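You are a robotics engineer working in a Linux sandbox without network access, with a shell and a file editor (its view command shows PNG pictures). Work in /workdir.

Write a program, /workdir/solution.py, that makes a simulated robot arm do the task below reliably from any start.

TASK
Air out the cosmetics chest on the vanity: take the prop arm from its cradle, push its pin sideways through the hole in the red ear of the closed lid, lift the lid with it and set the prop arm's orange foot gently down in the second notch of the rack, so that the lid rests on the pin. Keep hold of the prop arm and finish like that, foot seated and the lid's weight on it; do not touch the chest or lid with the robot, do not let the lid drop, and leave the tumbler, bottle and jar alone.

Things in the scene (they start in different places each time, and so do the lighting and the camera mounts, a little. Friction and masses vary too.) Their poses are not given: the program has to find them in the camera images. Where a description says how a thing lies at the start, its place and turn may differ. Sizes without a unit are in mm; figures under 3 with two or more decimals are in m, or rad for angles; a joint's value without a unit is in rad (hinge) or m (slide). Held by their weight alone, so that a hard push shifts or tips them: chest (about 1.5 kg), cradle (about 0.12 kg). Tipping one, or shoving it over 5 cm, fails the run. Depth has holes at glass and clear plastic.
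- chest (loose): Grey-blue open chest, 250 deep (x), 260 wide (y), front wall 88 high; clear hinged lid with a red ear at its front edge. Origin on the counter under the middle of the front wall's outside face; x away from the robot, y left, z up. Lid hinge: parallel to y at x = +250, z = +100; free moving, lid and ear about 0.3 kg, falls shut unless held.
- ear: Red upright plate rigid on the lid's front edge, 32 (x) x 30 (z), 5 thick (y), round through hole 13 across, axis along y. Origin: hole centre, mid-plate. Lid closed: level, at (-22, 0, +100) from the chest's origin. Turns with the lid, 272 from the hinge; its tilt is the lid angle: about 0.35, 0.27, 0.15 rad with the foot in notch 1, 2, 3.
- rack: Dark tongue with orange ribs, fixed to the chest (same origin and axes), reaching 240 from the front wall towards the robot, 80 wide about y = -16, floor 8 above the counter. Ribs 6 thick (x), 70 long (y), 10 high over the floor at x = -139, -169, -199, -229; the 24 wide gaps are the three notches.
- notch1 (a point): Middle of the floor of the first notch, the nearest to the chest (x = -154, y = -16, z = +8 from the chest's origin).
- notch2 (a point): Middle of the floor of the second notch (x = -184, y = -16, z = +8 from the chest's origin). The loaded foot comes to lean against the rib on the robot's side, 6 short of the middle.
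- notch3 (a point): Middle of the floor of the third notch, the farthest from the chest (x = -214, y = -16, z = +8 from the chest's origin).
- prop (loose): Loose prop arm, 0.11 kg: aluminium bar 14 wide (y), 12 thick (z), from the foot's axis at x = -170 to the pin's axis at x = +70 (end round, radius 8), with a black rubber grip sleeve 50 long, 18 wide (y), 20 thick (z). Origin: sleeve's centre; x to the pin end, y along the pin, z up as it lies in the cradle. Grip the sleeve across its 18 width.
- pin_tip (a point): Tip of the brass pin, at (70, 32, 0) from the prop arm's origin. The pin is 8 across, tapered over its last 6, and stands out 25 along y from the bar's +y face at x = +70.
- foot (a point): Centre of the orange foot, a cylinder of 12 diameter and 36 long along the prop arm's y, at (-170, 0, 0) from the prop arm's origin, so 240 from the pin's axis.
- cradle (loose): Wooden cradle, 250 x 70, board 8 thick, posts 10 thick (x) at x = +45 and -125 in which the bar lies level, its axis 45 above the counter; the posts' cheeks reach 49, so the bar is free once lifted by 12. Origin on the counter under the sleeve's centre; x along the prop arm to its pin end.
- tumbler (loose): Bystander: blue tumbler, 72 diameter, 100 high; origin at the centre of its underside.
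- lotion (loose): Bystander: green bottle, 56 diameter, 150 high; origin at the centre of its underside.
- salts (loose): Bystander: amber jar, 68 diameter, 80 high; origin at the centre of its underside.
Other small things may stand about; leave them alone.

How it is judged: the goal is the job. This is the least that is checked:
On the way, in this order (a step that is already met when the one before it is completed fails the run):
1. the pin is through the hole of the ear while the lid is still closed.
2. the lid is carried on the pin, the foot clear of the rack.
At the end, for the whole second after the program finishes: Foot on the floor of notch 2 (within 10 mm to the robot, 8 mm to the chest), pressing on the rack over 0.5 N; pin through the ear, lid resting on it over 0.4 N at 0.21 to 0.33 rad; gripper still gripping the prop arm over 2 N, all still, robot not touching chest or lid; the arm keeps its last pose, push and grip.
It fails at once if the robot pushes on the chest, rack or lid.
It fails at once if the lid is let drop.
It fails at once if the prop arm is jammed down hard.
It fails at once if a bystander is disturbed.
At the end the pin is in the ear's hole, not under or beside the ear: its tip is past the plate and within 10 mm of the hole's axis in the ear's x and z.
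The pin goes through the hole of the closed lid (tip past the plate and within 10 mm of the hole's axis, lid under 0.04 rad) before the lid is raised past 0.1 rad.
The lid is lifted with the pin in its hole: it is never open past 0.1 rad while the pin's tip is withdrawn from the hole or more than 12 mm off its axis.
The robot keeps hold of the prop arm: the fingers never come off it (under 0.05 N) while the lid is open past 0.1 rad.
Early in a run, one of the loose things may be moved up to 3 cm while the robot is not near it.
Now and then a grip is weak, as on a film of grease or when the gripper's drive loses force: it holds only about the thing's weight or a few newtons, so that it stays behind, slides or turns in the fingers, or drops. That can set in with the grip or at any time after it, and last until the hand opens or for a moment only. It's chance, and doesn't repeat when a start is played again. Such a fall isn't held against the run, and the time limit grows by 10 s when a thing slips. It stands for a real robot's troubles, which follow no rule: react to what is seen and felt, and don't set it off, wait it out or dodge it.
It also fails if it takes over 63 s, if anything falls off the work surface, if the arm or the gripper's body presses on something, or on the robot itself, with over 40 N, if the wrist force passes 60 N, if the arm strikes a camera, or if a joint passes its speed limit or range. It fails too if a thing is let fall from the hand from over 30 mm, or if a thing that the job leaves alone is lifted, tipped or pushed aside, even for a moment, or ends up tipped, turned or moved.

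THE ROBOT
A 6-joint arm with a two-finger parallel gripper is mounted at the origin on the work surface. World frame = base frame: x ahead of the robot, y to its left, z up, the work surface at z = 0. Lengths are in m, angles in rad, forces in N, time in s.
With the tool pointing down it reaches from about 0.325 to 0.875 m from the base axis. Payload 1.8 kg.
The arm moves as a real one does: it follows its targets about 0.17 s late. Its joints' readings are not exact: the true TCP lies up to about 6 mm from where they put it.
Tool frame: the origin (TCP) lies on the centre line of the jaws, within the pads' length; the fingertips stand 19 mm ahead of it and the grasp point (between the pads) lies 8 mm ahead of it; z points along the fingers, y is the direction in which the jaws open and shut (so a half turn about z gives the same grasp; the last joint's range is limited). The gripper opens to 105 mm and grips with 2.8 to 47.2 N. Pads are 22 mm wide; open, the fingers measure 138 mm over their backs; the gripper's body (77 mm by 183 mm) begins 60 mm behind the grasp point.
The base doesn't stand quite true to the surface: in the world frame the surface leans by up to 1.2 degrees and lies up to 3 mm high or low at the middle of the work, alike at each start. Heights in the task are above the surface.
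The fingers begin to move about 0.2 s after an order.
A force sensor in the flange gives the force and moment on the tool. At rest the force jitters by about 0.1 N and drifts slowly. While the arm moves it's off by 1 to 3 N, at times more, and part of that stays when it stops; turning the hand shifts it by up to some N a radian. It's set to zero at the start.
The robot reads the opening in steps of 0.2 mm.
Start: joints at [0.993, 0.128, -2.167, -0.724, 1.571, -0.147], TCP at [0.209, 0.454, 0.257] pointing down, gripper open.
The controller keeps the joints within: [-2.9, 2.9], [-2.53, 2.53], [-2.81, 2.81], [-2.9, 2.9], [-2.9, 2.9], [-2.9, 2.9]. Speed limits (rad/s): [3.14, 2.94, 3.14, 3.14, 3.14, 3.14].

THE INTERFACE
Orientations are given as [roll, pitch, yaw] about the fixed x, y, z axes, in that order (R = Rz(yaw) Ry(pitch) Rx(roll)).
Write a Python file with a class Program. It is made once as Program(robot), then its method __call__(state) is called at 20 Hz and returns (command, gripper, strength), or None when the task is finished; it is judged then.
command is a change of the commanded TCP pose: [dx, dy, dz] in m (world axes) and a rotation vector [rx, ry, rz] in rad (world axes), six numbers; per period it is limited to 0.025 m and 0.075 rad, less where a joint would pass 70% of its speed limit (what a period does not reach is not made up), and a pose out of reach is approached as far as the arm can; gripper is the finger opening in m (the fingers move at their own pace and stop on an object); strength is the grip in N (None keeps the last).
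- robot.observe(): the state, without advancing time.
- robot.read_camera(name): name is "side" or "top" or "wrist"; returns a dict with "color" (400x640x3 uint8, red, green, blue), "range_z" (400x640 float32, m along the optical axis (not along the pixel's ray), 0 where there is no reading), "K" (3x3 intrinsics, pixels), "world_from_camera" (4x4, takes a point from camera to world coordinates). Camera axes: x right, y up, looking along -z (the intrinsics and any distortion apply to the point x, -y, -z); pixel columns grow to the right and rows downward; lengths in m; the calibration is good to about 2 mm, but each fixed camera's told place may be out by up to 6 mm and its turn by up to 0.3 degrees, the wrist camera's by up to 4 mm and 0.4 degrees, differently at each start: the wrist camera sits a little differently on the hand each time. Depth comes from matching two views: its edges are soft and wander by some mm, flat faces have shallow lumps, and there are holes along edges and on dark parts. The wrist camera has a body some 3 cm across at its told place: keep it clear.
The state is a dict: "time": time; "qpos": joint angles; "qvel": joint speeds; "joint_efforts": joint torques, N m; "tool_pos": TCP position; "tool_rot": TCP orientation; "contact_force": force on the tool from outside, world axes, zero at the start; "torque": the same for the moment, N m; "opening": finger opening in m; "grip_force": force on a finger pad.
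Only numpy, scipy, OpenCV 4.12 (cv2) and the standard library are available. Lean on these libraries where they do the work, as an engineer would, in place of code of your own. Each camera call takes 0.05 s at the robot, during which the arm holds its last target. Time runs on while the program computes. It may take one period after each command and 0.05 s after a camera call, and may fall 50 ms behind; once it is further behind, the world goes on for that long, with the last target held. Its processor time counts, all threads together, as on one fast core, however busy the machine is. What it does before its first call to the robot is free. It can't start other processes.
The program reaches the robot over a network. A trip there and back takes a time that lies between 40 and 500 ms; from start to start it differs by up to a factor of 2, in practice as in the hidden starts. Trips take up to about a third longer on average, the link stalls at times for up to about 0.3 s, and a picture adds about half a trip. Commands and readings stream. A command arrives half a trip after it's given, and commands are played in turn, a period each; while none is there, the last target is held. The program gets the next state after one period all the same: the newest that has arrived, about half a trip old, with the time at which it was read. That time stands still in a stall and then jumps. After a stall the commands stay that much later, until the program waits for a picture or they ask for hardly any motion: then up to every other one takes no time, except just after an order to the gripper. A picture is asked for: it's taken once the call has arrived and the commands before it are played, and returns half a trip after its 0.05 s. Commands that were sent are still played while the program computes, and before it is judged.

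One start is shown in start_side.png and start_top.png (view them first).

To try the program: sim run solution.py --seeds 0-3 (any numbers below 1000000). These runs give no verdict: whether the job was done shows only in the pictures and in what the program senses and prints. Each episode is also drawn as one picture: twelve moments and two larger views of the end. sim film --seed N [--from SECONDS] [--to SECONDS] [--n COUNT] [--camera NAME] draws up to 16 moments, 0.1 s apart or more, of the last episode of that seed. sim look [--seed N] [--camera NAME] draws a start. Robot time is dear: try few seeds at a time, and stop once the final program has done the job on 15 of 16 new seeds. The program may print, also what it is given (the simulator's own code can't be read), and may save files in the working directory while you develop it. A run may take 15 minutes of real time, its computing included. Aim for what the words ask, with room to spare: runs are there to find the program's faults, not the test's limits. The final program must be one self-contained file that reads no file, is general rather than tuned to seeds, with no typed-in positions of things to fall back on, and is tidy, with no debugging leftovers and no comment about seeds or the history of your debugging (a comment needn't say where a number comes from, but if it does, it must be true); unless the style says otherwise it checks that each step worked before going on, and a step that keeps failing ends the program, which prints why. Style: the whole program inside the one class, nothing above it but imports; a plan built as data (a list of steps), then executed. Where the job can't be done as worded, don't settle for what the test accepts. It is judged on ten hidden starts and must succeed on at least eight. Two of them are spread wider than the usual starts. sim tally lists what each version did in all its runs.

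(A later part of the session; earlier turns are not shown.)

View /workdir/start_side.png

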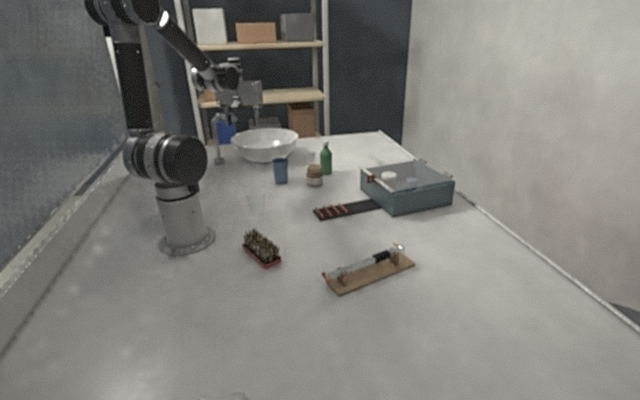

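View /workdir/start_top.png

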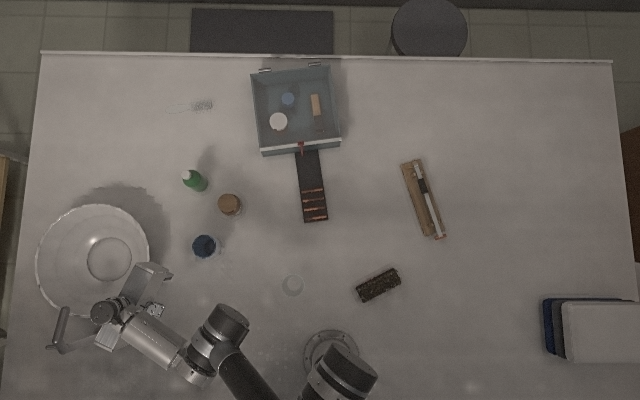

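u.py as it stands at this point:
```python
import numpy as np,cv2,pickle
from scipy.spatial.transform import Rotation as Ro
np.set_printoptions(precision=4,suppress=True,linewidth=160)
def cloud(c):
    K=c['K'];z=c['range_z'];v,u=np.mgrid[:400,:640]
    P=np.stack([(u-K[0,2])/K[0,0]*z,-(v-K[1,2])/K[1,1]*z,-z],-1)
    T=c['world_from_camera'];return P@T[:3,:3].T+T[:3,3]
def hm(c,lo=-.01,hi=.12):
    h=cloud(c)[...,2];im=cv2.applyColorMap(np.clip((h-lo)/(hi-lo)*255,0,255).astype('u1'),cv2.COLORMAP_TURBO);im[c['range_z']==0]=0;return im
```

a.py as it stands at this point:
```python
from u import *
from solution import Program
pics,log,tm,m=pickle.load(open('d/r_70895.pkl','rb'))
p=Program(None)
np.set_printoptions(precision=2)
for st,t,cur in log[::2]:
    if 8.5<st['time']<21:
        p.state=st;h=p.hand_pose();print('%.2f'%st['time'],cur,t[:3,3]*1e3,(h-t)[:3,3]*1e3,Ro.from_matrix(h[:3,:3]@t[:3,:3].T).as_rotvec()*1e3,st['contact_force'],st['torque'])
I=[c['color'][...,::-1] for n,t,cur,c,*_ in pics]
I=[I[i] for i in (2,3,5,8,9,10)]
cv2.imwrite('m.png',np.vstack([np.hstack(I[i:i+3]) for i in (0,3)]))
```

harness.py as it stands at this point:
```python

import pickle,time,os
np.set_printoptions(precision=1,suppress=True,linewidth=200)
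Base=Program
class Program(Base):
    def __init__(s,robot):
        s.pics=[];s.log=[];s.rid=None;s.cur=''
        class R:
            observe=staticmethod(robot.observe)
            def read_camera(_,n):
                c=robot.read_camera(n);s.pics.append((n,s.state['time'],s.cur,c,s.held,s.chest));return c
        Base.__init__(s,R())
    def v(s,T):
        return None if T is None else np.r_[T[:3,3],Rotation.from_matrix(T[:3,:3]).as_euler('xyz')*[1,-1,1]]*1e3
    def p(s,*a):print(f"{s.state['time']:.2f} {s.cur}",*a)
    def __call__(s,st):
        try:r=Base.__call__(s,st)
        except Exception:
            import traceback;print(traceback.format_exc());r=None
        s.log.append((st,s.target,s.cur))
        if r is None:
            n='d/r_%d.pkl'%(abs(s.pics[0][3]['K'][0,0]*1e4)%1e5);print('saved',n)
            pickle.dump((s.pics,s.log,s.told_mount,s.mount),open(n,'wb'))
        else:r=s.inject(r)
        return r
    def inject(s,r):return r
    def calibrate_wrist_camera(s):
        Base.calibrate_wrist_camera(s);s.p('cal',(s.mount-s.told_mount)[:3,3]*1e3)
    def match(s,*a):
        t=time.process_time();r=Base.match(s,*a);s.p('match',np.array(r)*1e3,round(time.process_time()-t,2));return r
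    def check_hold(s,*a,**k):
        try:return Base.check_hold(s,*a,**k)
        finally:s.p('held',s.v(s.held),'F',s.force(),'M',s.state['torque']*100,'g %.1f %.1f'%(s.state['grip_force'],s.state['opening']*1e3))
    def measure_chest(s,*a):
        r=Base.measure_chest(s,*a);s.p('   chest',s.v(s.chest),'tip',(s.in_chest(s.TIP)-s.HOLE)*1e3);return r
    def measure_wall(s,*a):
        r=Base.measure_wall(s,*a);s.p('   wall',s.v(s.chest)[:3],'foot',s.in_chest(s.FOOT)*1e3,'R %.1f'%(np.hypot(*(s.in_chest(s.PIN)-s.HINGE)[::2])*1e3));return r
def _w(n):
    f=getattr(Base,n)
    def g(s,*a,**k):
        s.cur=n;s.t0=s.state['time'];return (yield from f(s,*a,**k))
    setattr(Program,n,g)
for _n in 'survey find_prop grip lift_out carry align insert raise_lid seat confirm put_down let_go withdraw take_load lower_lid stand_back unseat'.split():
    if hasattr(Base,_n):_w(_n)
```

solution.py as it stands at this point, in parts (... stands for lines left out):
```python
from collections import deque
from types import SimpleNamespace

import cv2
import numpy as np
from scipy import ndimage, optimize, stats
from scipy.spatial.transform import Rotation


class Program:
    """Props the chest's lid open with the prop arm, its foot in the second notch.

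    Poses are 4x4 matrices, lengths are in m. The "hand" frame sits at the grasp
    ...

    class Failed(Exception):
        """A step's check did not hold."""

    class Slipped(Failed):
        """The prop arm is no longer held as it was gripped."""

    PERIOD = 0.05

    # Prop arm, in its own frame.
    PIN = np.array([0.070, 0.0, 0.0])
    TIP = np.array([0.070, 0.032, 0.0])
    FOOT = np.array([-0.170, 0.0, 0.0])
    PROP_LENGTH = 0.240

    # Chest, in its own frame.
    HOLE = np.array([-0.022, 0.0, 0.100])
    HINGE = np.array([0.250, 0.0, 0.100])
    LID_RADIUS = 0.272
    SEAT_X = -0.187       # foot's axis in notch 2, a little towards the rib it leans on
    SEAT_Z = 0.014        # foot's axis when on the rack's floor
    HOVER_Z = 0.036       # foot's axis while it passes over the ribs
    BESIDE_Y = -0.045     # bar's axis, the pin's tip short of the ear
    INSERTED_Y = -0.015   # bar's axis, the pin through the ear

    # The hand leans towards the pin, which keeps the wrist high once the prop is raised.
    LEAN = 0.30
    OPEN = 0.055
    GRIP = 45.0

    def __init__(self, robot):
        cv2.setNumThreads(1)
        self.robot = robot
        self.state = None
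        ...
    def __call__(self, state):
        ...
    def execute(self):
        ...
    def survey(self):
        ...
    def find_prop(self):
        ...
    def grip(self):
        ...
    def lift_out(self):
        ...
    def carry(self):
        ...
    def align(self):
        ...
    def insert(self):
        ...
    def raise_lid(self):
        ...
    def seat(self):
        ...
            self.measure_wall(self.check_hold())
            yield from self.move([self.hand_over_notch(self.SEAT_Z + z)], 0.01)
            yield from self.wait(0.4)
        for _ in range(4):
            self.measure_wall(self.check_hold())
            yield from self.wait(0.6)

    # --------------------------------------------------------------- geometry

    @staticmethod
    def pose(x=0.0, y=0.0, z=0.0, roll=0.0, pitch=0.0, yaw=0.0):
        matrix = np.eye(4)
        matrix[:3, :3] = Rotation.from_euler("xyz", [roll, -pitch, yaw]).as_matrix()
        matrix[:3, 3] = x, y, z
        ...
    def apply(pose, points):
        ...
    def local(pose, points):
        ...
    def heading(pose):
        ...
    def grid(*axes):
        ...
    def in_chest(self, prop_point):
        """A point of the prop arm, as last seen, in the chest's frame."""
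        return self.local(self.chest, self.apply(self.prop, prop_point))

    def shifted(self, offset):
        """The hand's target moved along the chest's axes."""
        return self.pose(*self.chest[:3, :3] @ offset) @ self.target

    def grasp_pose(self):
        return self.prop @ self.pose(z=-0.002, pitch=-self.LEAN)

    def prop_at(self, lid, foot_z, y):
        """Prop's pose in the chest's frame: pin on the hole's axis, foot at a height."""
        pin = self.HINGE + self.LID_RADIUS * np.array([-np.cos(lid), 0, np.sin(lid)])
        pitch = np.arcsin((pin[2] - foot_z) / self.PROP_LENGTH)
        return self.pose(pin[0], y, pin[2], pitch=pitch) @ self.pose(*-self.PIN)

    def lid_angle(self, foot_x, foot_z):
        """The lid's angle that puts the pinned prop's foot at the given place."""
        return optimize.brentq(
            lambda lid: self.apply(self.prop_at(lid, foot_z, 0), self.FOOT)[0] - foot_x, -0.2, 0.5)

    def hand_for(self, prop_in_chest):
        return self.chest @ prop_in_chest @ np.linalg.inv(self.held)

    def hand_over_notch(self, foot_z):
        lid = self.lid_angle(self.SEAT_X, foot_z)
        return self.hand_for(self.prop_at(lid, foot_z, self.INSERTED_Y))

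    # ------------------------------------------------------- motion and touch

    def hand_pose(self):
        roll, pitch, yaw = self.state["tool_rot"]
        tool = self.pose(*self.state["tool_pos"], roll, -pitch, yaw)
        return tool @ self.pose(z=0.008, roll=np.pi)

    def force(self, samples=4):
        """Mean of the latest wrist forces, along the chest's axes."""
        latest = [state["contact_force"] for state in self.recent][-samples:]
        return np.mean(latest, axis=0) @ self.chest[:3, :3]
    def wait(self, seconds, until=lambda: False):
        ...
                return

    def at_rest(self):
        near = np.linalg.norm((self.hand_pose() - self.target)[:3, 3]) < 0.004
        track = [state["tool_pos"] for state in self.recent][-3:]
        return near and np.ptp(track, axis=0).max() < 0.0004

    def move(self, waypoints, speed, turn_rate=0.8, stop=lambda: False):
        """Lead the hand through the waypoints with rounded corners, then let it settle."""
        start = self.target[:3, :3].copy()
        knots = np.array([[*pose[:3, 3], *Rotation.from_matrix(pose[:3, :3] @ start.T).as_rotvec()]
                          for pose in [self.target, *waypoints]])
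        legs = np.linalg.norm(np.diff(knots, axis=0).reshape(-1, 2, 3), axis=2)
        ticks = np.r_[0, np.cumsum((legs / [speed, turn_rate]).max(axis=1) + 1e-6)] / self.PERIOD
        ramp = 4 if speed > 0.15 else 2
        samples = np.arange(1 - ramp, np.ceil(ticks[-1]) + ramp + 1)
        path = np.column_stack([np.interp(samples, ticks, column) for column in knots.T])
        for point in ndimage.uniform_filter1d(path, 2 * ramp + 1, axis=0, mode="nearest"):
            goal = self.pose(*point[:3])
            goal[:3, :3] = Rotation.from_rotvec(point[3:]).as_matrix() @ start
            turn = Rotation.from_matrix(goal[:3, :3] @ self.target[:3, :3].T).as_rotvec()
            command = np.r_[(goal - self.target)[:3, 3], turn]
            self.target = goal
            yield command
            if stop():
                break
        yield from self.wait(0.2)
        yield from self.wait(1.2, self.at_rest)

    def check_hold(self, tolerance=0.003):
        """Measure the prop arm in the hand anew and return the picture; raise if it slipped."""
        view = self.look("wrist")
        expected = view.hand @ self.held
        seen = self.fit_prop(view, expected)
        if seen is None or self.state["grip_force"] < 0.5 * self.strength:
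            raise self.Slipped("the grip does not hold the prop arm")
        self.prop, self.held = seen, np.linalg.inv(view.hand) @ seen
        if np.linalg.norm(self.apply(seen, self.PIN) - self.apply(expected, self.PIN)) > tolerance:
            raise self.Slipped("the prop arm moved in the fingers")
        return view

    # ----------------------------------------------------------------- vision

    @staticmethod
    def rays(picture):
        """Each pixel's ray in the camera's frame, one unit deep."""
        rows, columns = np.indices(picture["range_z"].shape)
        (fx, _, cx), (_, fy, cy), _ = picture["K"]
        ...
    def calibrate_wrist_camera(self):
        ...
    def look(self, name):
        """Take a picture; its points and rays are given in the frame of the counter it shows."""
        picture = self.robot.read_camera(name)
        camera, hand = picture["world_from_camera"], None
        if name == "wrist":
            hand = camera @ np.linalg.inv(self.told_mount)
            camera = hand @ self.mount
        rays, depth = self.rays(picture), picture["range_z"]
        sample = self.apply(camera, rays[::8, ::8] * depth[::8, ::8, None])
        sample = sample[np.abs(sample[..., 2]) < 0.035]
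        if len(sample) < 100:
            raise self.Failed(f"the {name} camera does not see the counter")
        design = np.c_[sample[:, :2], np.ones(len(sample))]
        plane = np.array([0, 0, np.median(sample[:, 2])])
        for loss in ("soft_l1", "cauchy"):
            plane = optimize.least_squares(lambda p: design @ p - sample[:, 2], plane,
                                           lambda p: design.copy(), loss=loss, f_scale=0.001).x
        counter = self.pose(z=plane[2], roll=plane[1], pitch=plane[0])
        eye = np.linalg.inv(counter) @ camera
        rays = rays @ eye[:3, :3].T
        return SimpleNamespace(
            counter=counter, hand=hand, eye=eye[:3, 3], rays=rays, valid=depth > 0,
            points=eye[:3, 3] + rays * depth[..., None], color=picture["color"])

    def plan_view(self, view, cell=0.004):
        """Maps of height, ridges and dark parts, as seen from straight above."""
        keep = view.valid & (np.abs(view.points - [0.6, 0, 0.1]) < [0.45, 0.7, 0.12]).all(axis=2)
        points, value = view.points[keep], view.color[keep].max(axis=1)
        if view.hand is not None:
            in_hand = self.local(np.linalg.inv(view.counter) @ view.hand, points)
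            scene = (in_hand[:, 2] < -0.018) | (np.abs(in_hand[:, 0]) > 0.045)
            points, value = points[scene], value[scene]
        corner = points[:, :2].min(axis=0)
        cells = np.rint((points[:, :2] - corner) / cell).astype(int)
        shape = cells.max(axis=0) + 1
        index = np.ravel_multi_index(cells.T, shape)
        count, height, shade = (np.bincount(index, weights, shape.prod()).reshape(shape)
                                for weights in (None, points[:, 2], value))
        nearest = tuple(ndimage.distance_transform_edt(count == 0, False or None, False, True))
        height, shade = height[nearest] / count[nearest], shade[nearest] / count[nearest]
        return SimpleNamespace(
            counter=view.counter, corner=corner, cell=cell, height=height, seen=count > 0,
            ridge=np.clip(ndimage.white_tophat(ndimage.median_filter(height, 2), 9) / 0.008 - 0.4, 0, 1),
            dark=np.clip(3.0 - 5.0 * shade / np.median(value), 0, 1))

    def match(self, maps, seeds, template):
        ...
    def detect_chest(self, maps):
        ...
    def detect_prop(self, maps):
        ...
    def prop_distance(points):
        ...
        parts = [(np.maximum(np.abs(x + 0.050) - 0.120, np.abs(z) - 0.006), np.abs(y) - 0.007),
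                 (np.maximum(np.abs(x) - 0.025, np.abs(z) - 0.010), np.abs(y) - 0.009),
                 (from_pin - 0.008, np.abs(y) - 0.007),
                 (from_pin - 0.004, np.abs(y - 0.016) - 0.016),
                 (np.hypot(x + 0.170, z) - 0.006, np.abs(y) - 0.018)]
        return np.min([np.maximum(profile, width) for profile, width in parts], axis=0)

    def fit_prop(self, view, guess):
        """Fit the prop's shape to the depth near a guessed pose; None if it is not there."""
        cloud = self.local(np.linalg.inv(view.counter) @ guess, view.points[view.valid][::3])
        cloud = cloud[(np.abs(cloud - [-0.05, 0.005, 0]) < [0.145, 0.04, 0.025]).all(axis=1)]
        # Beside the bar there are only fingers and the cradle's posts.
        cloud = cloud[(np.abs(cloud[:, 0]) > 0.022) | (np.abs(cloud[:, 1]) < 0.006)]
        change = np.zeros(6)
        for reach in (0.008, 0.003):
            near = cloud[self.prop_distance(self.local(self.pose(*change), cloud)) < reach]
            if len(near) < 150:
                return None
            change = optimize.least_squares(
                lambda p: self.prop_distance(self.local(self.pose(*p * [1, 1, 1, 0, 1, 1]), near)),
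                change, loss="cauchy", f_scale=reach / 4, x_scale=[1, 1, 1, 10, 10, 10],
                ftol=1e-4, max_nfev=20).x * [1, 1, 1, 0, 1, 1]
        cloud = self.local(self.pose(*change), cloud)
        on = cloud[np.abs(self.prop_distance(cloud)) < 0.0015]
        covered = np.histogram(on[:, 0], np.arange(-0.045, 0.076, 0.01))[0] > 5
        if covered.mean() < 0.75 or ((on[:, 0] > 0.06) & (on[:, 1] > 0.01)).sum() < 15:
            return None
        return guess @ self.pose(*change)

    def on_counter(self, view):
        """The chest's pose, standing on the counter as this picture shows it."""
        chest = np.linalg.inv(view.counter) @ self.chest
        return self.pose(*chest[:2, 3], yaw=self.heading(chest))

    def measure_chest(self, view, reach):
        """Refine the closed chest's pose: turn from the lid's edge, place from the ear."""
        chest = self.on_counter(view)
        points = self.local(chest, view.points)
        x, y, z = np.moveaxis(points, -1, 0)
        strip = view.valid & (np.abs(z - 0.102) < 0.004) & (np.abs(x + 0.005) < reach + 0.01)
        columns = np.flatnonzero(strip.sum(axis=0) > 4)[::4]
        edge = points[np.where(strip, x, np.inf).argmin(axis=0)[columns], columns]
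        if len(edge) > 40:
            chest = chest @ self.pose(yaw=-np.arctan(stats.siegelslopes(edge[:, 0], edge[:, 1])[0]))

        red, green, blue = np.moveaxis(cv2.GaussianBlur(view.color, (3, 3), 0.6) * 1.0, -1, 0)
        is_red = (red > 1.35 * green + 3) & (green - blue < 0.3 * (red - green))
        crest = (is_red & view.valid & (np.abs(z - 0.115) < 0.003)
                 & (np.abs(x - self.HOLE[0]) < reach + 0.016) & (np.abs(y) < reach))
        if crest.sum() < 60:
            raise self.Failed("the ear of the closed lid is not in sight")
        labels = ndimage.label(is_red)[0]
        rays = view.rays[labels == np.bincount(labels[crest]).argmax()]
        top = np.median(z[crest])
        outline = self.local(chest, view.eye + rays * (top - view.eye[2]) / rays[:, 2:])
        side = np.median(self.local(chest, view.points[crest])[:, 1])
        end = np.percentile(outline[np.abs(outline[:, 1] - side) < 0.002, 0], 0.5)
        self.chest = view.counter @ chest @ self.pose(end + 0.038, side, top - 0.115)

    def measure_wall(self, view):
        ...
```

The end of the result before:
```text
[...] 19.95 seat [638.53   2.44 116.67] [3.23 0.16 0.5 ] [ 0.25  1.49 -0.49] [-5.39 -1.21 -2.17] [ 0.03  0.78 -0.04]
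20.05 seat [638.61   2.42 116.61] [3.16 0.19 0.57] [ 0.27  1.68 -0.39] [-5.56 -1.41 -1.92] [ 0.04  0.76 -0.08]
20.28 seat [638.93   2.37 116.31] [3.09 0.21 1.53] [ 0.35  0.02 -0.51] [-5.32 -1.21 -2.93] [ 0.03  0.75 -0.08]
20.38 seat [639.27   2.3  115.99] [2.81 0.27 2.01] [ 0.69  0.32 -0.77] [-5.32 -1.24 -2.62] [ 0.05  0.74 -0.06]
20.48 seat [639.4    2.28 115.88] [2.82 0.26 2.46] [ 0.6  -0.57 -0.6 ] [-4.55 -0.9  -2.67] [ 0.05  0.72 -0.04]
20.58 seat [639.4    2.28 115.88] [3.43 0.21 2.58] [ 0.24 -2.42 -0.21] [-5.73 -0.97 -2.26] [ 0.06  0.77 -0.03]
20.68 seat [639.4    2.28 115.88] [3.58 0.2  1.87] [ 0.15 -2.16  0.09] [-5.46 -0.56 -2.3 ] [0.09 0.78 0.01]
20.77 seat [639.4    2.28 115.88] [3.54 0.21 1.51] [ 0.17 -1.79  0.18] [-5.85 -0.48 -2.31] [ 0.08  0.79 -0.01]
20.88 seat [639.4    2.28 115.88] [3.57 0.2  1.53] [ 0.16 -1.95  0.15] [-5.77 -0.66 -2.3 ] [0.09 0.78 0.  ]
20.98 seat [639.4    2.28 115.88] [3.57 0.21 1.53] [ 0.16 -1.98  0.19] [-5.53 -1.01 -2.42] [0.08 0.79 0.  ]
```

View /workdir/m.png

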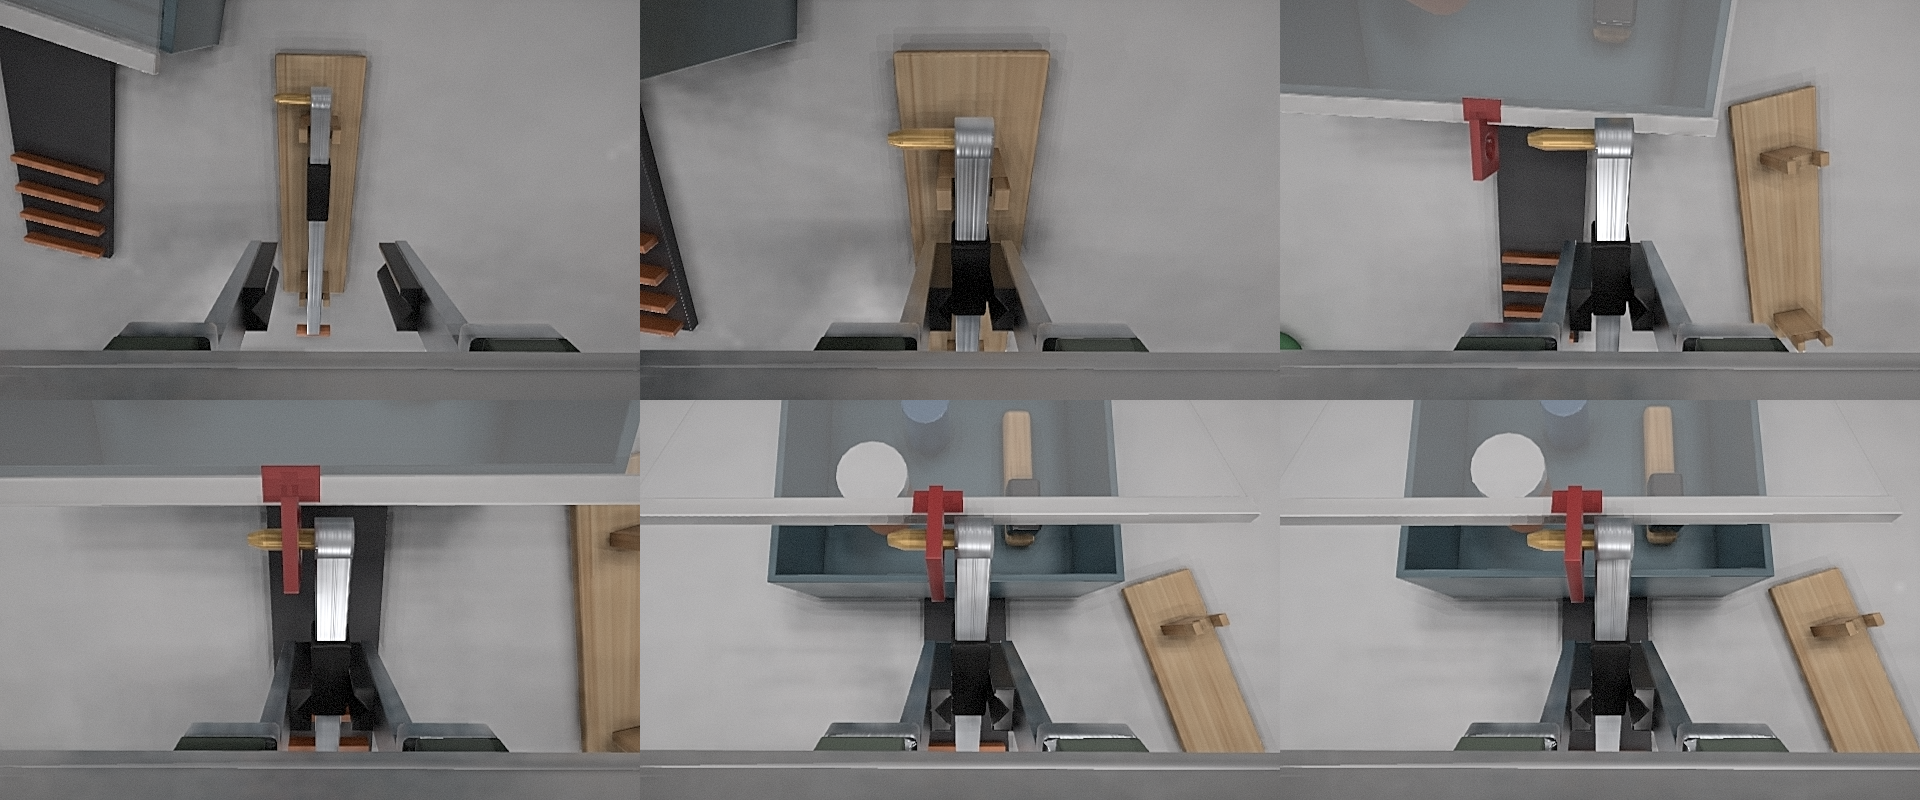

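```bash
cd /workdir; cat > ed.py <<'E'
s=open('solution.py').read()
def between(a,b,new):
    global s
    i=s.index(a);j=s.index(b,i);s=s[:i]+new+s[j:]
def rep(a,b):
    global s
    assert s.count(a)==1,a
    s=s.replace(a,b)
rep("SEAT_X = -0.187","SEAT_X = -0.186")
rep("    PERIOD = 0.05\n","    PERIOD = 0.05\n    ATTEMPTS = 4\n    TCP = np.array([0.0, 0.0, 0.008])   # in the hand's frame\n")
rep("from scipy.spatial.transform","from scipy.spatial import KDTree\nfrom scipy.spatial.transform")
between("    OPEN = 0.055","    # --------------------------------------------------------------- geometry",'''    OPEN = 0.046
    GRIP = 45.0
    PIVOT_GRIP = 10.0

    def __init__(self, robot):
        cv2.setNumThreads(1)
        self.robot = robot
        self.state = None
        self.recent = deque(maxlen=12)
        self.opening, self.strength = self.OPEN, self.GRIP
        self.home = self.target = self.grasp = None   # poses of the hand
        self.told_mount = self.mount = None           # wrist camera on the hand
        self.chest = self.prop = None                 # as last seen
        self.held = None                              # prop arm in the hand's frame
        self.rest = None                              # where it lay, while it is still above that
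        self.obstacles = []                           # x, y of whatever stands on the counter
        self.pin_radius = self.LID_RADIUS
        # Name, action, and where to resume if the action's check fails.
        self.plan = [
            ("survey", self.survey, "survey"),
            ("find prop", self.find_prop, "survey"),
            ("grip", self.grip, "find prop"),
            ("lift out", self.lift_out, "lift out"),
            ("carry", self.carry, "carry"),
            ("align", self.align, "align"),
            ("insert", self.insert, "align"),
            ("take load", self.take_load, "take load"),
            ("raise lid", self.raise_lid, "raise lid"),
            ("seat", self.seat, "raise lid"),
            ("confirm", self.confirm, "raise lid"),
        ]
        self.commands = self.execute()

    def __call__(self, state):
        self.state = state
        if not self.recent or state["time"] > self.recent[-1]["time"]:
            self.recent.append(state)
        command = next(self.commands, None)
        return None if command is None else (command, self.opening, self.strength)

    def execute(self):
        """Run the plan, one command per period, going back when a step fails."""
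        self.home = self.target = self.hand_pose()
        names = [name for name, _, _ in self.plan]
        failures = dict.fromkeys(names, 0)
        index = 0
        while index < len(self.plan):
            name, action, resume = self.plan[index]
            try:
                yield from action()
                index += 1
                continue
            except self.Failed as failure:
                why = failure
            print(f"{name}: {why}")
            failures[name] += 1
            try:
                if failures[name] == self.ATTEMPTS:
                    raise self.Failed(f"'{name}' keeps failing: {why}")
                if isinstance(why, self.Slipped):
                    resume = yield from self.recover()
            except self.Failed as failure:
                print(f"Stopped: {failure}")
                return
            index = names.index(resume)
        print("Done: the foot is seated in notch 2 and the lid rests on the pin.")

    # ------------------------------------------------------------------ steps

    def survey(self):
        """With the arm out of the way, find the chest and the prop arm from above."""
        if self.mount is None:
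            self.calibrate_wrist_camera()
        else:
            yield from self.move([self.level_with(self.target, self.home), self.home], 0.38)
        maps = self.plan_view(self.look("top"))
        self.obstacles = [maps.occupied]
        if self.held is None:
            self.chest = self.detect_chest(maps)
        self.prop = self.detect_prop(maps)

    def find_prop(self):
        """Hover over the prop arm, measure it with the wrist camera and choose the grasp."""
        above = self.pose(*self.prop[:3, 3], pitch=-0.15, yaw=self.heading(self.prop))
        above[2, 3] = self.chest[2, 3] + 0.16
        above = above @ self.pose(x=-0.02)
        yield from self.move([self.level_with(self.target, above),
                              self.level_with(above, self.target), above], 0.38)
        view = self.look("wrist")
        maps = self.plan_view(view)
        self.obstacles.append(maps.occupied)
        seen = self.fit_prop(view, self.detect_prop(maps), may_roll=True)
        if seen is None:
            raise self.Failed("the prop arm does not lie as it can be used")
        self.prop = self.rest = seen
        self.grasp = self.choose_grasp(view)

    def grip(self):
        """Close the fingers on the sleeve."""
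        free = self.force()[2]
        yield from self.move([self.level_with(self.grasp, self.pose(z=-0.03) @ self.target),
                              self.grasp], 0.14, stop=lambda: self.force(2)[2] > free + 10.0)
        if self.target[2, 3] > self.grasp[2, 3] + 0.002 or self.force()[2] > free + 10.0:
            raise self.Failed("the fingers met something on their way down")
        self.opening = 0.0
        yield from self.wait(1.5, lambda: self.state["grip_force"] > 0.8 * self.GRIP)
        self.held = np.linalg.inv(self.hand_pose()) @ self.upright(self.prop)
        self.check_hold(tolerance=0.008)

    def lift_out(self):
        """Lift the prop arm free and see that it came along."""
        if not self.pinned():
            yield from self.move([self.pose(z=0.022) @ self.target], 0.08)
            self.check_hold()
        self.rest = None

    def carry(self):
        """Bring the pin above and beside the ear and measure the chest from there."""
        if not self.pinned():
            goal = self.pose(z=0.045) @ self.hand_for(self.prop_at(0.0, self.HOVER_Z, -0.080))
            yield from self.move([self.level_with(self.target, goal), goal], 0.22)
        view = self.look("wrist")
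        try:
            self.measure_chest(view, 0.06)
        finally:
            self.check_hold(view)

    def align(self):
        """Line the pin up with the hole, comparing the two in the same picture."""
        side = self.in_chest(self.PIN)[1] if self.pinned() else self.BESIDE_Y
        goal = self.hand_for(self.prop_at(0.0, self.HOVER_Z, side))
        yield from self.move([self.level_with(goal, self.target), goal], 0.10)
        for allowed in (0.0012, 0.0015, 0.0018, 0.002):
            self.measure_chest(self.check_hold(), 0.04)
            miss = (self.HOLE - self.in_chest(self.TIP)) * [1, 0, 1]
            if np.linalg.norm(miss) < allowed:
                return
            yield from self.move([self.shifted(0.7 * miss)], 0.02)
        raise self.Failed("the pin does not line up with the hole")

    def insert(self):
        """Push the pin through the ear; back off if it meets the plate."""
        start, free = self.target, self.force()[1]
        goal = self.shifted([0, self.INSERTED_Y - self.in_chest(self.PIN)[1], 0])
        yield from self.move([goal], 0.035, watch=True, stop=lambda: self.force(2)[1] < free - 3.5)
        self.measure_chest(self.check_hold(), 0.02)
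        if not self.pinned() or self.in_chest(self.TIP)[1] < 0.012:
            yield from self.move([start], 0.035)
            self.check_hold()
            raise self.Failed("the pin did not go through the hole")

    def take_load(self):
        """Lift the lid a crack and see that it follows and that the grip bears it."""
        yield from self.move([self.hand_for(self.prop_at(0.045, self.HOVER_Z, self.INSERTED_Y))], 0.05)
        self.check_ear(self.check_hold(tolerance=0.002))

    def raise_lid(self):
        """Swing the lid up on the pin while the foot skims over the ribs to notch 2."""
        foot_x = self.in_chest(self.FOOT)[0]
        yield from self.move([self.hand_with_foot_at(x, self.HOVER_Z)
                              for x in np.linspace(foot_x, self.SEAT_X, 12)], 0.055, watch=True)
        view = self.check_hold()
        self.measure_wall(view)
        self.check_ear(view)
        if abs(self.in_chest(self.FOOT)[0] - self.SEAT_X) > 0.005:
            raise self.Failed("the foot is not over notch 2")

    def seat(self):
        """Lower the foot into the notch, then feel for the floor until it presses lightly."""
        height = self.SEAT_Z + 0.003
        yield from self.move([self.hand_with_foot_at(self.SEAT_X, z)
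                              for z in np.linspace(self.HOVER_Z, height, 4)], 0.035, watch=True)
        self.check_hold()
        yield from self.wait(0.2)
        free, press = self.force()[2], 0.0
        for _ in range(20):
            if height < self.SEAT_Z - 0.006:
                return  # A grip too weak to press leaves the foot standing under the lid's weight.
            height += 0.0005 if press > 8.0 else -0.0015 if height > self.SEAT_Z + 0.001 else -0.0007
            yield from self.move([self.hand_with_foot_at(self.SEAT_X, height)], 0.015)
            if 3.0 < self.force()[2] - free < 8.0:
                yield from self.wait(0.6)
                if 2.5 < self.force(8)[2] - free < 8.0:
                    return
            press = self.force()[2] - free
        raise self.Failed("the force on the foot does not settle")

    def confirm(self):
        """See that the foot stands on the floor of notch 2 with the lid on the pin."""
        view = self.check_hold(tolerance=0.012)
        self.measure_wall(view)
        self.check_ear(view)
        x, _, z = self.in_chest(self.FOOT)
        if abs(x - self.SEAT_X) > 0.007 or abs(z - self.SEAT_Z) > 0.002:
            raise self.Failed("the foot is not on the floor of notch 2")

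    # ----------------------------------------------------------- after a slip

    def recover(self):
        """Deal with a slip and return the name of the step to resume at."""
        yield from self.settle()
        view = self.look("wrist")
        seen = self.search_hand(view) if self.state["opening"] > 0.010 else None
        if seen is None:
            if self.lid_open() and self.state["opening"] > 0.010:
                raise self.Failed("the prop arm is out of sight with the lid open; holding still")
            yield from self.let_go()
            return "survey" if self.rest is None else "find prop"
        self.prop, self.held = seen, np.linalg.inv(view.hand) @ seen
        if self.lid_open():
            # The fingers must stay on: go on with the pin where it now bears in the hole.
            radius = np.linalg.norm((self.in_chest(self.PIN) - self.HINGE)[::2])
            self.pin_radius = np.clip(radius, self.LID_RADIUS - 0.0025, self.LID_RADIUS)
            return "raise lid"
        if self.rest is not None:
            yield from self.lower_by(seen[2, 3] - self.rest[2, 3])
        elif self.pinned():
            yield from self.lower_lid()
        else:
            yield from self.put_down()
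        self.prop = self.target @ self.held
        yield from self.let_go()
        return "find prop"

    def lower_lid(self):
        """Shut the lid and stand the foot down, the pin deep enough to stay in by itself."""
        yield from self.move([self.hand_for(self.prop_at(0.005, self.HOVER_Z, -0.012)),
                              self.hand_for(self.prop_at(-0.003, self.SEAT_Z, -0.012))], 0.03)

    def put_down(self):
        """Lay the prop arm on the nearest free stretch of counter beside the rack."""
        spots = self.grid(np.arange(-0.14, -0.25, -0.02), np.arange(-0.11, -0.6, -0.01), [0.0])
        outline = np.r_[self.grid(np.linspace(-0.18, 0.08, 14), [-0.015, 0.025], [0.0]),
                        self.grid([0.0], [-0.035, 0.035], [0.0])]
        footprints = self.apply(self.chest, spots[:, None] + outline)[..., :2]
        room = KDTree(np.vstack(self.obstacles)).query(footprints)[0].min(axis=1)
        here = self.local(self.chest, self.target[:3, 3])
        spot = spots[np.argmax(100 * np.minimum(room, 0.012) - np.linalg.norm(spots - here, axis=1))]
        # On a longer way the foot, which may hang down, has to pass over the cradle.
        height = here[2] + 0.02
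        if abs(spot[1] - here[1]) > 0.09:
            height = max(height, here[2] + 0.07 - self.in_chest(self.FOOT)[2])
        away = self.shifted([-0.01, min(self.BESIDE_Y - 0.01 - here[1], 0.0), 0.0])
        above = self.chest @ self.pose(spot[0], spot[1], height, pitch=-self.LEAN)
        yield from self.move([away, self.level_with(away, above), above], 0.15)
        yield from self.lower_by(height - max(0.019, 0.013 - self.held[2, 3]))

    def lower_by(self, distance):
        """Go down; once the prop arm's foot bears, ease the grip so that it pivots level."""
        goal, free = self.pose(z=-max(distance, 0.0)) @ self.target, self.force()[2]
        yield from self.move([goal], 0.07, stop=lambda: self.force(2)[2] > free + 3.5)
        if self.target[2, 3] > goal[2, 3] + 0.001:
            self.strength = self.PIVOT_GRIP
            yield from self.wait(0.3)
            yield from self.move([goal], 0.06, stop=lambda: self.force(2)[2] > free + 10.0)

    def let_go(self):
        self.opening, self.strength = self.OPEN, self.GRIP
        self.pin_radius = self.LID_RADIUS
        yield from self.wait(1.5, lambda: self.state["opening"] > self.OPEN - 0.003)
        yield from self.move([self.pose(z=0.04) @ self.target], 0.12)

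''')
between("    def grasp_pose","    def prop_at",'''    def level_with(self, pose, other):
        """The pose, raised to the other's height if that is greater."""
        return self.pose(z=max(other[2, 3] - pose[2, 3], 0.0)) @ pose

    def upright(self, pose):
        """The pose without its roll against the counter."""
        pose = np.linalg.inv(self.chest) @ pose
        return self.chest @ self.pose(*pose[:3, 3], pitch=np.arcsin(pose[2, 0]), yaw=self.heading(pose))

    def pinned(self):
        """Whether the pin, as last seen, reaches past the ear on the arc of its hole."""
        x, y, z = self.in_chest(self.TIP) - self.HINGE
        return 0.003 < y < 0.03 and z > -0.006 and abs(np.hypot(x, z) - self.LID_RADIUS) < 0.012

    def lid_open(self):
        return self.pinned() and self.in_chest(self.PIN)[2] > self.HOLE[2] + 0.022

    def choose_grasp(self, view):
        """Hand on the sleeve: fingertips clear of what is beneath, body clear of the chest."""
        prop = self.upright(self.prop)
        level = self.pose(*prop[:3, 3], yaw=self.heading(prop))
        x, y, z = self.local(np.linalg.inv(view.counter) @ level, view.points[view.valid]).T
        beneath = z[(np.abs(x + 0.004) < 0.022) & (np.abs(np.abs(y) - 0.029) < 0.014) & (z < 0.05)]
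        floor = np.percentile(beneath, 97) if len(beneath) else -0.010
        body = np.r_[self.grid([0.039], np.linspace(-0.092, 0.092, 24), np.linspace(0.06, 0.14, 9)),
                     self.grid([0.06, 0.095], [-0.012, 0.006, 0.024], [0.122])]
        for lean, back in ((self.LEAN, 0.0), (0.15, 0.008), (0.0, 0.008), (-0.1, 0.012)):
            grasp = prop @ self.pose(x=-back, z=-0.006, pitch=-lean)
            tips = self.local(level, self.apply(grasp, self.grid([-0.011, 0.011], [0], [-0.011])))
            grasp = self.pose(z=max(floor + 0.004 - tips[:, 2].min(), 0.0)) @ grasp
            x, y, z = self.local(self.chest, self.apply(grasp, body)).T
            at_box = (x > -0.018) & (np.abs(y) < 0.143) & (z < 0.112)
            at_ear = (x > -0.046) & (np.abs(y) < 0.012) & (z < 0.123)
            if not (at_box | at_ear).any():
                return grasp
        raise self.Failed("the prop arm lies too close to the chest to be gripped")

''')
rep("self.HINGE + self.LID_RADIUS * np","self.HINGE + self.pin_radius * np")
between("    def lid_angle","    # ------------------------------------------------------- motion",'''    def hand_for(self, prop_in_chest):
        return self.chest @ prop_in_chest @ np.linalg.inv(self.held)

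    def hand_with_foot_at(self, x, z):
        """Hand's pose that puts the foot there, from the triangle of hinge, pin and foot."""
        back, down = self.HINGE[0] - x, self.HINGE[2] - z
        span = np.hypot(back, down)
        at_hinge = np.arccos(min((span ** 2 + self.pin_radius ** 2 - self.PROP_LENGTH ** 2)
                                 / (2 * span * self.pin_radius), 1.0))
        lid = max(at_hinge - np.arctan2(down, back), 0.0)
        return self.hand_for(self.prop_at(lid, z, self.INSERTED_Y))

''')
rep("tool @ self.pose(z=0.008, roll=np.pi)","tool @ self.pose(roll=np.pi) @ self.pose(*-self.TCP)")
rep("[:3, 3]) < 0.004","[:3, 3]) < 0.003")
rep('''speed, turn_rate=0.8, stop=lambda: False):
        """Lead the hand through the waypoints with rounded corners, then let it settle."""''','''speed, stop=lambda: False, watch=False):
        """Lead the hand through the waypoints with rounded corners, then let it settle.

        The move ends early when `stop` says so; with `watch` the hold is checked on the way.
        """''')
rep("[speed, turn_rate]","[speed, self.TURN_RATE]")
rep("    ATTEMPTS = 4\n","    TURN_RATE = 0.8\n    ATTEMPTS = 4\n")
between("        for point in ndimage.uniform","    # ----------------------------------------------------------------- vision",'''        path = ndimage.uniform_filter1d(path, 2 * ramp + 1, axis=0, mode="nearest")
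        for tick, point in enumerate(path, 1):
            goal = self.pose(*point[:3])
            goal[:3, :3] = Rotation.from_rotvec(point[3:]).as_matrix() @ start
            shift = self.apply(goal, self.TCP) - self.apply(self.target, self.TCP)
            turn = Rotation.from_matrix(goal[:3, :3] @ self.target[:3, :3].T).as_rotvec()
            self.target = goal
            yield np.r_[shift, turn]
            if stop():
                break
            if watch and tick % 6 == 0 and tick < len(path) - 4:
                self.check_hold()
        yield from self.settle()

    def settle(self):
        yield from self.wait(0.2)
        yield from self.wait(1.0, self.at_rest)

    def check_hold(self, view=None, tolerance=0.003):
        """Measure the prop arm in the hand anew and return the picture; raise if it slipped."""
        view = view or self.look("wrist")
        expected = view.hand @ self.held
        seen = self.fit_prop(view, expected)
        if seen is None or self.state["opening"] < 0.010:
            raise self.Slipped("the prop arm is not where it was in the hand")
        self.prop = seen
        if np.linalg.norm(self.apply(seen, self.PIN) - self.apply(expected, self.PIN)) > tolerance:
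            raise self.Slipped("the prop arm moved in the fingers")
        if self.state["grip_force"] < 0.5 * self.GRIP and not self.lid_open():
            raise self.Slipped("the grip is weak")
        return view

''')
rep('''        self.check_hold(tolerance=0.008)
''','''        view = self.check_hold(tolerance=0.008)
        self.held = np.linalg.inv(view.hand) @ self.prop
''')
rep("distance_transform_edt(count == 0, False or None, False, True))","distance_transform_edt(\n            count == 0, return_distances=False, return_indices=True))")
rep('''        return SimpleNamespace(
            counter=view.counter, corner=corner, cell=cell, height=height, seen=count > 0,
''','''        raised = ndimage.binary_opening(ndimage.uniform_filter(height, 3) > 0.005) & (count > 0)
        return SimpleNamespace(
            counter=view.counter, corner=corner, cell=cell, height=height, seen=count > 0,
            occupied=corner + cell * np.argwhere(raised),
''')
rep("def fit_prop(self, view, guess):","def fit_prop(self, view, guess, may_roll=False):")
rep("        change = np.zeros(6)\n","        change, free = np.zeros(6), [1, 1, 1, may_roll, 1, 1]\n")
s=s.replace("* [1, 1, 1, 0, 1, 1]","* free")
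rep("    def on_counter(",'''    def search_hand(self, view):
        """Find a prop arm that has turned or slid between the pads; None if it is gone."""
        cloud = self.local(np.linalg.inv(view.counter) @ view.hand, view.points[view.valid])
        is_body = (np.abs(cloud[:, 0]) < 0.042) & (cloud[:, 2] > 0.055)
        cloud = cloud[(np.abs(cloud[:, 1]) < 0.004) & (np.linalg.norm(cloud, axis=1) < 0.1) & ~is_body]
        cloud = cloud[::len(cloud) // 80 + 1]
        slides = self.grid(np.arange(-0.03, 0.056, 0.004), [0], np.arange(-0.024, 0.025, 0.003))
        candidates = []
        for pitch in np.arange(-0.6, 1.3, 0.04):
            off = self.prop_distance(self.local(self.pose(pitch=pitch), cloud) + slides[:, None])
            cost = np.minimum(np.abs(off), 0.004).sum(axis=1)
            candidates.append((cost.min(), pitch, cost.argmin()))
        for _, pitch, slide in sorted(candidates)[:3]:
            seen = self.fit_prop(view, view.hand @ self.pose(pitch=pitch) @ self.pose(*-slides[slide]))
            if seen is not None:
                return seen
        return None

    @staticmethod
    def red_pixels(view):
        red, green, blue = np.moveaxis(cv2.GaussianBlur(view.color, (3, 3), 0.6) * 1.0, -1, 0)
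        return (red > 1.35 * green + 3) & (green - blue < 0.3 * (red - green))

    def check_ear(self, view):
        """See that the ear rides on the pin, well back from its tip."""
        red = self.apply(view.counter, view.points[self.red_pixels(view) & view.valid])
        x, y, z = (self.local(self.prop, red) - self.PIN).T
        if ((np.hypot(x, z) < 0.024) & (z > 0.004) & (y > 0.005) & (y < 0.024)).sum() < 100:
            raise self.Failed("the ear is not on the pin")

    def on_counter(''')
between("        red, green, blue = np.moveaxis(cv2.GaussianBlur(view.color, (3, 3), 0.6) * 1.0, -1, 0)\n        is_red","        crest =","        is_red = self.red_pixels(view)\n")
open('solution.py','w').write(s)
E
python3 ed.py
sed -i "s/\['K'\]\[0,0\]\*1e4)%1e5/['world_from_camera'][0,3]*1e7)%1e5/" harness.py
python3 - <<'E'
s=open('/workdir/harness.py').read()
i=s.index("    def check_hold");j=s.index("    def measure_chest")
s=s[:i]+'''    def fit_prop(s,view,g,**k):
        r=Base.fit_prop(s,view,g,**k)
        s.p('held',None if r is None else s.v(np.linalg.inv(view.hand)@r),'F',s.force(),'g %.1f %.1f'%(s.state['grip_force'],s.state['opening']*1e3));return r
'''+s[j:]
open('/workdir/harness.py','w').write(s)
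E
cat > a.py <<'E'
from u import *
from solution import Program
import sys
pics,log,tm,m=pickle.load(open('d/r_70895.pkl','rb'))
class R:
    def read_camera(s,n):return s.c
r=R();p=Program(r);p.told_mount=tm;p.mount=m
r.c=pics[1][3];M=p.plan_view(p.look('top'))
print(p.detect_chest(M))
o=np.zeros_like(M.dark);o[tuple(np.rint((M.occupied-M.corner)/M.cell).astype(int).T)]=1
im=np.vstack([np.hstack([M.dark,M.ridge]),np.hstack([abs(M.height-.1)<.012,o])])
cv2.imwrite('m.png',cv2.resize((im*255).astype('u1'),None,fx=2.5,fy=2.5,interpolation=0))
E
python3 a.py
```

View /workdir/m.png

```text
[[ 0.9961  0.0872  0.0088  0.7111]
 [-0.0872  0.9961 -0.0107  0.005 ]
 [-0.0097  0.0099  0.9999 -0.0016]
 [ 0.      0.      0.      1.    ]]
```

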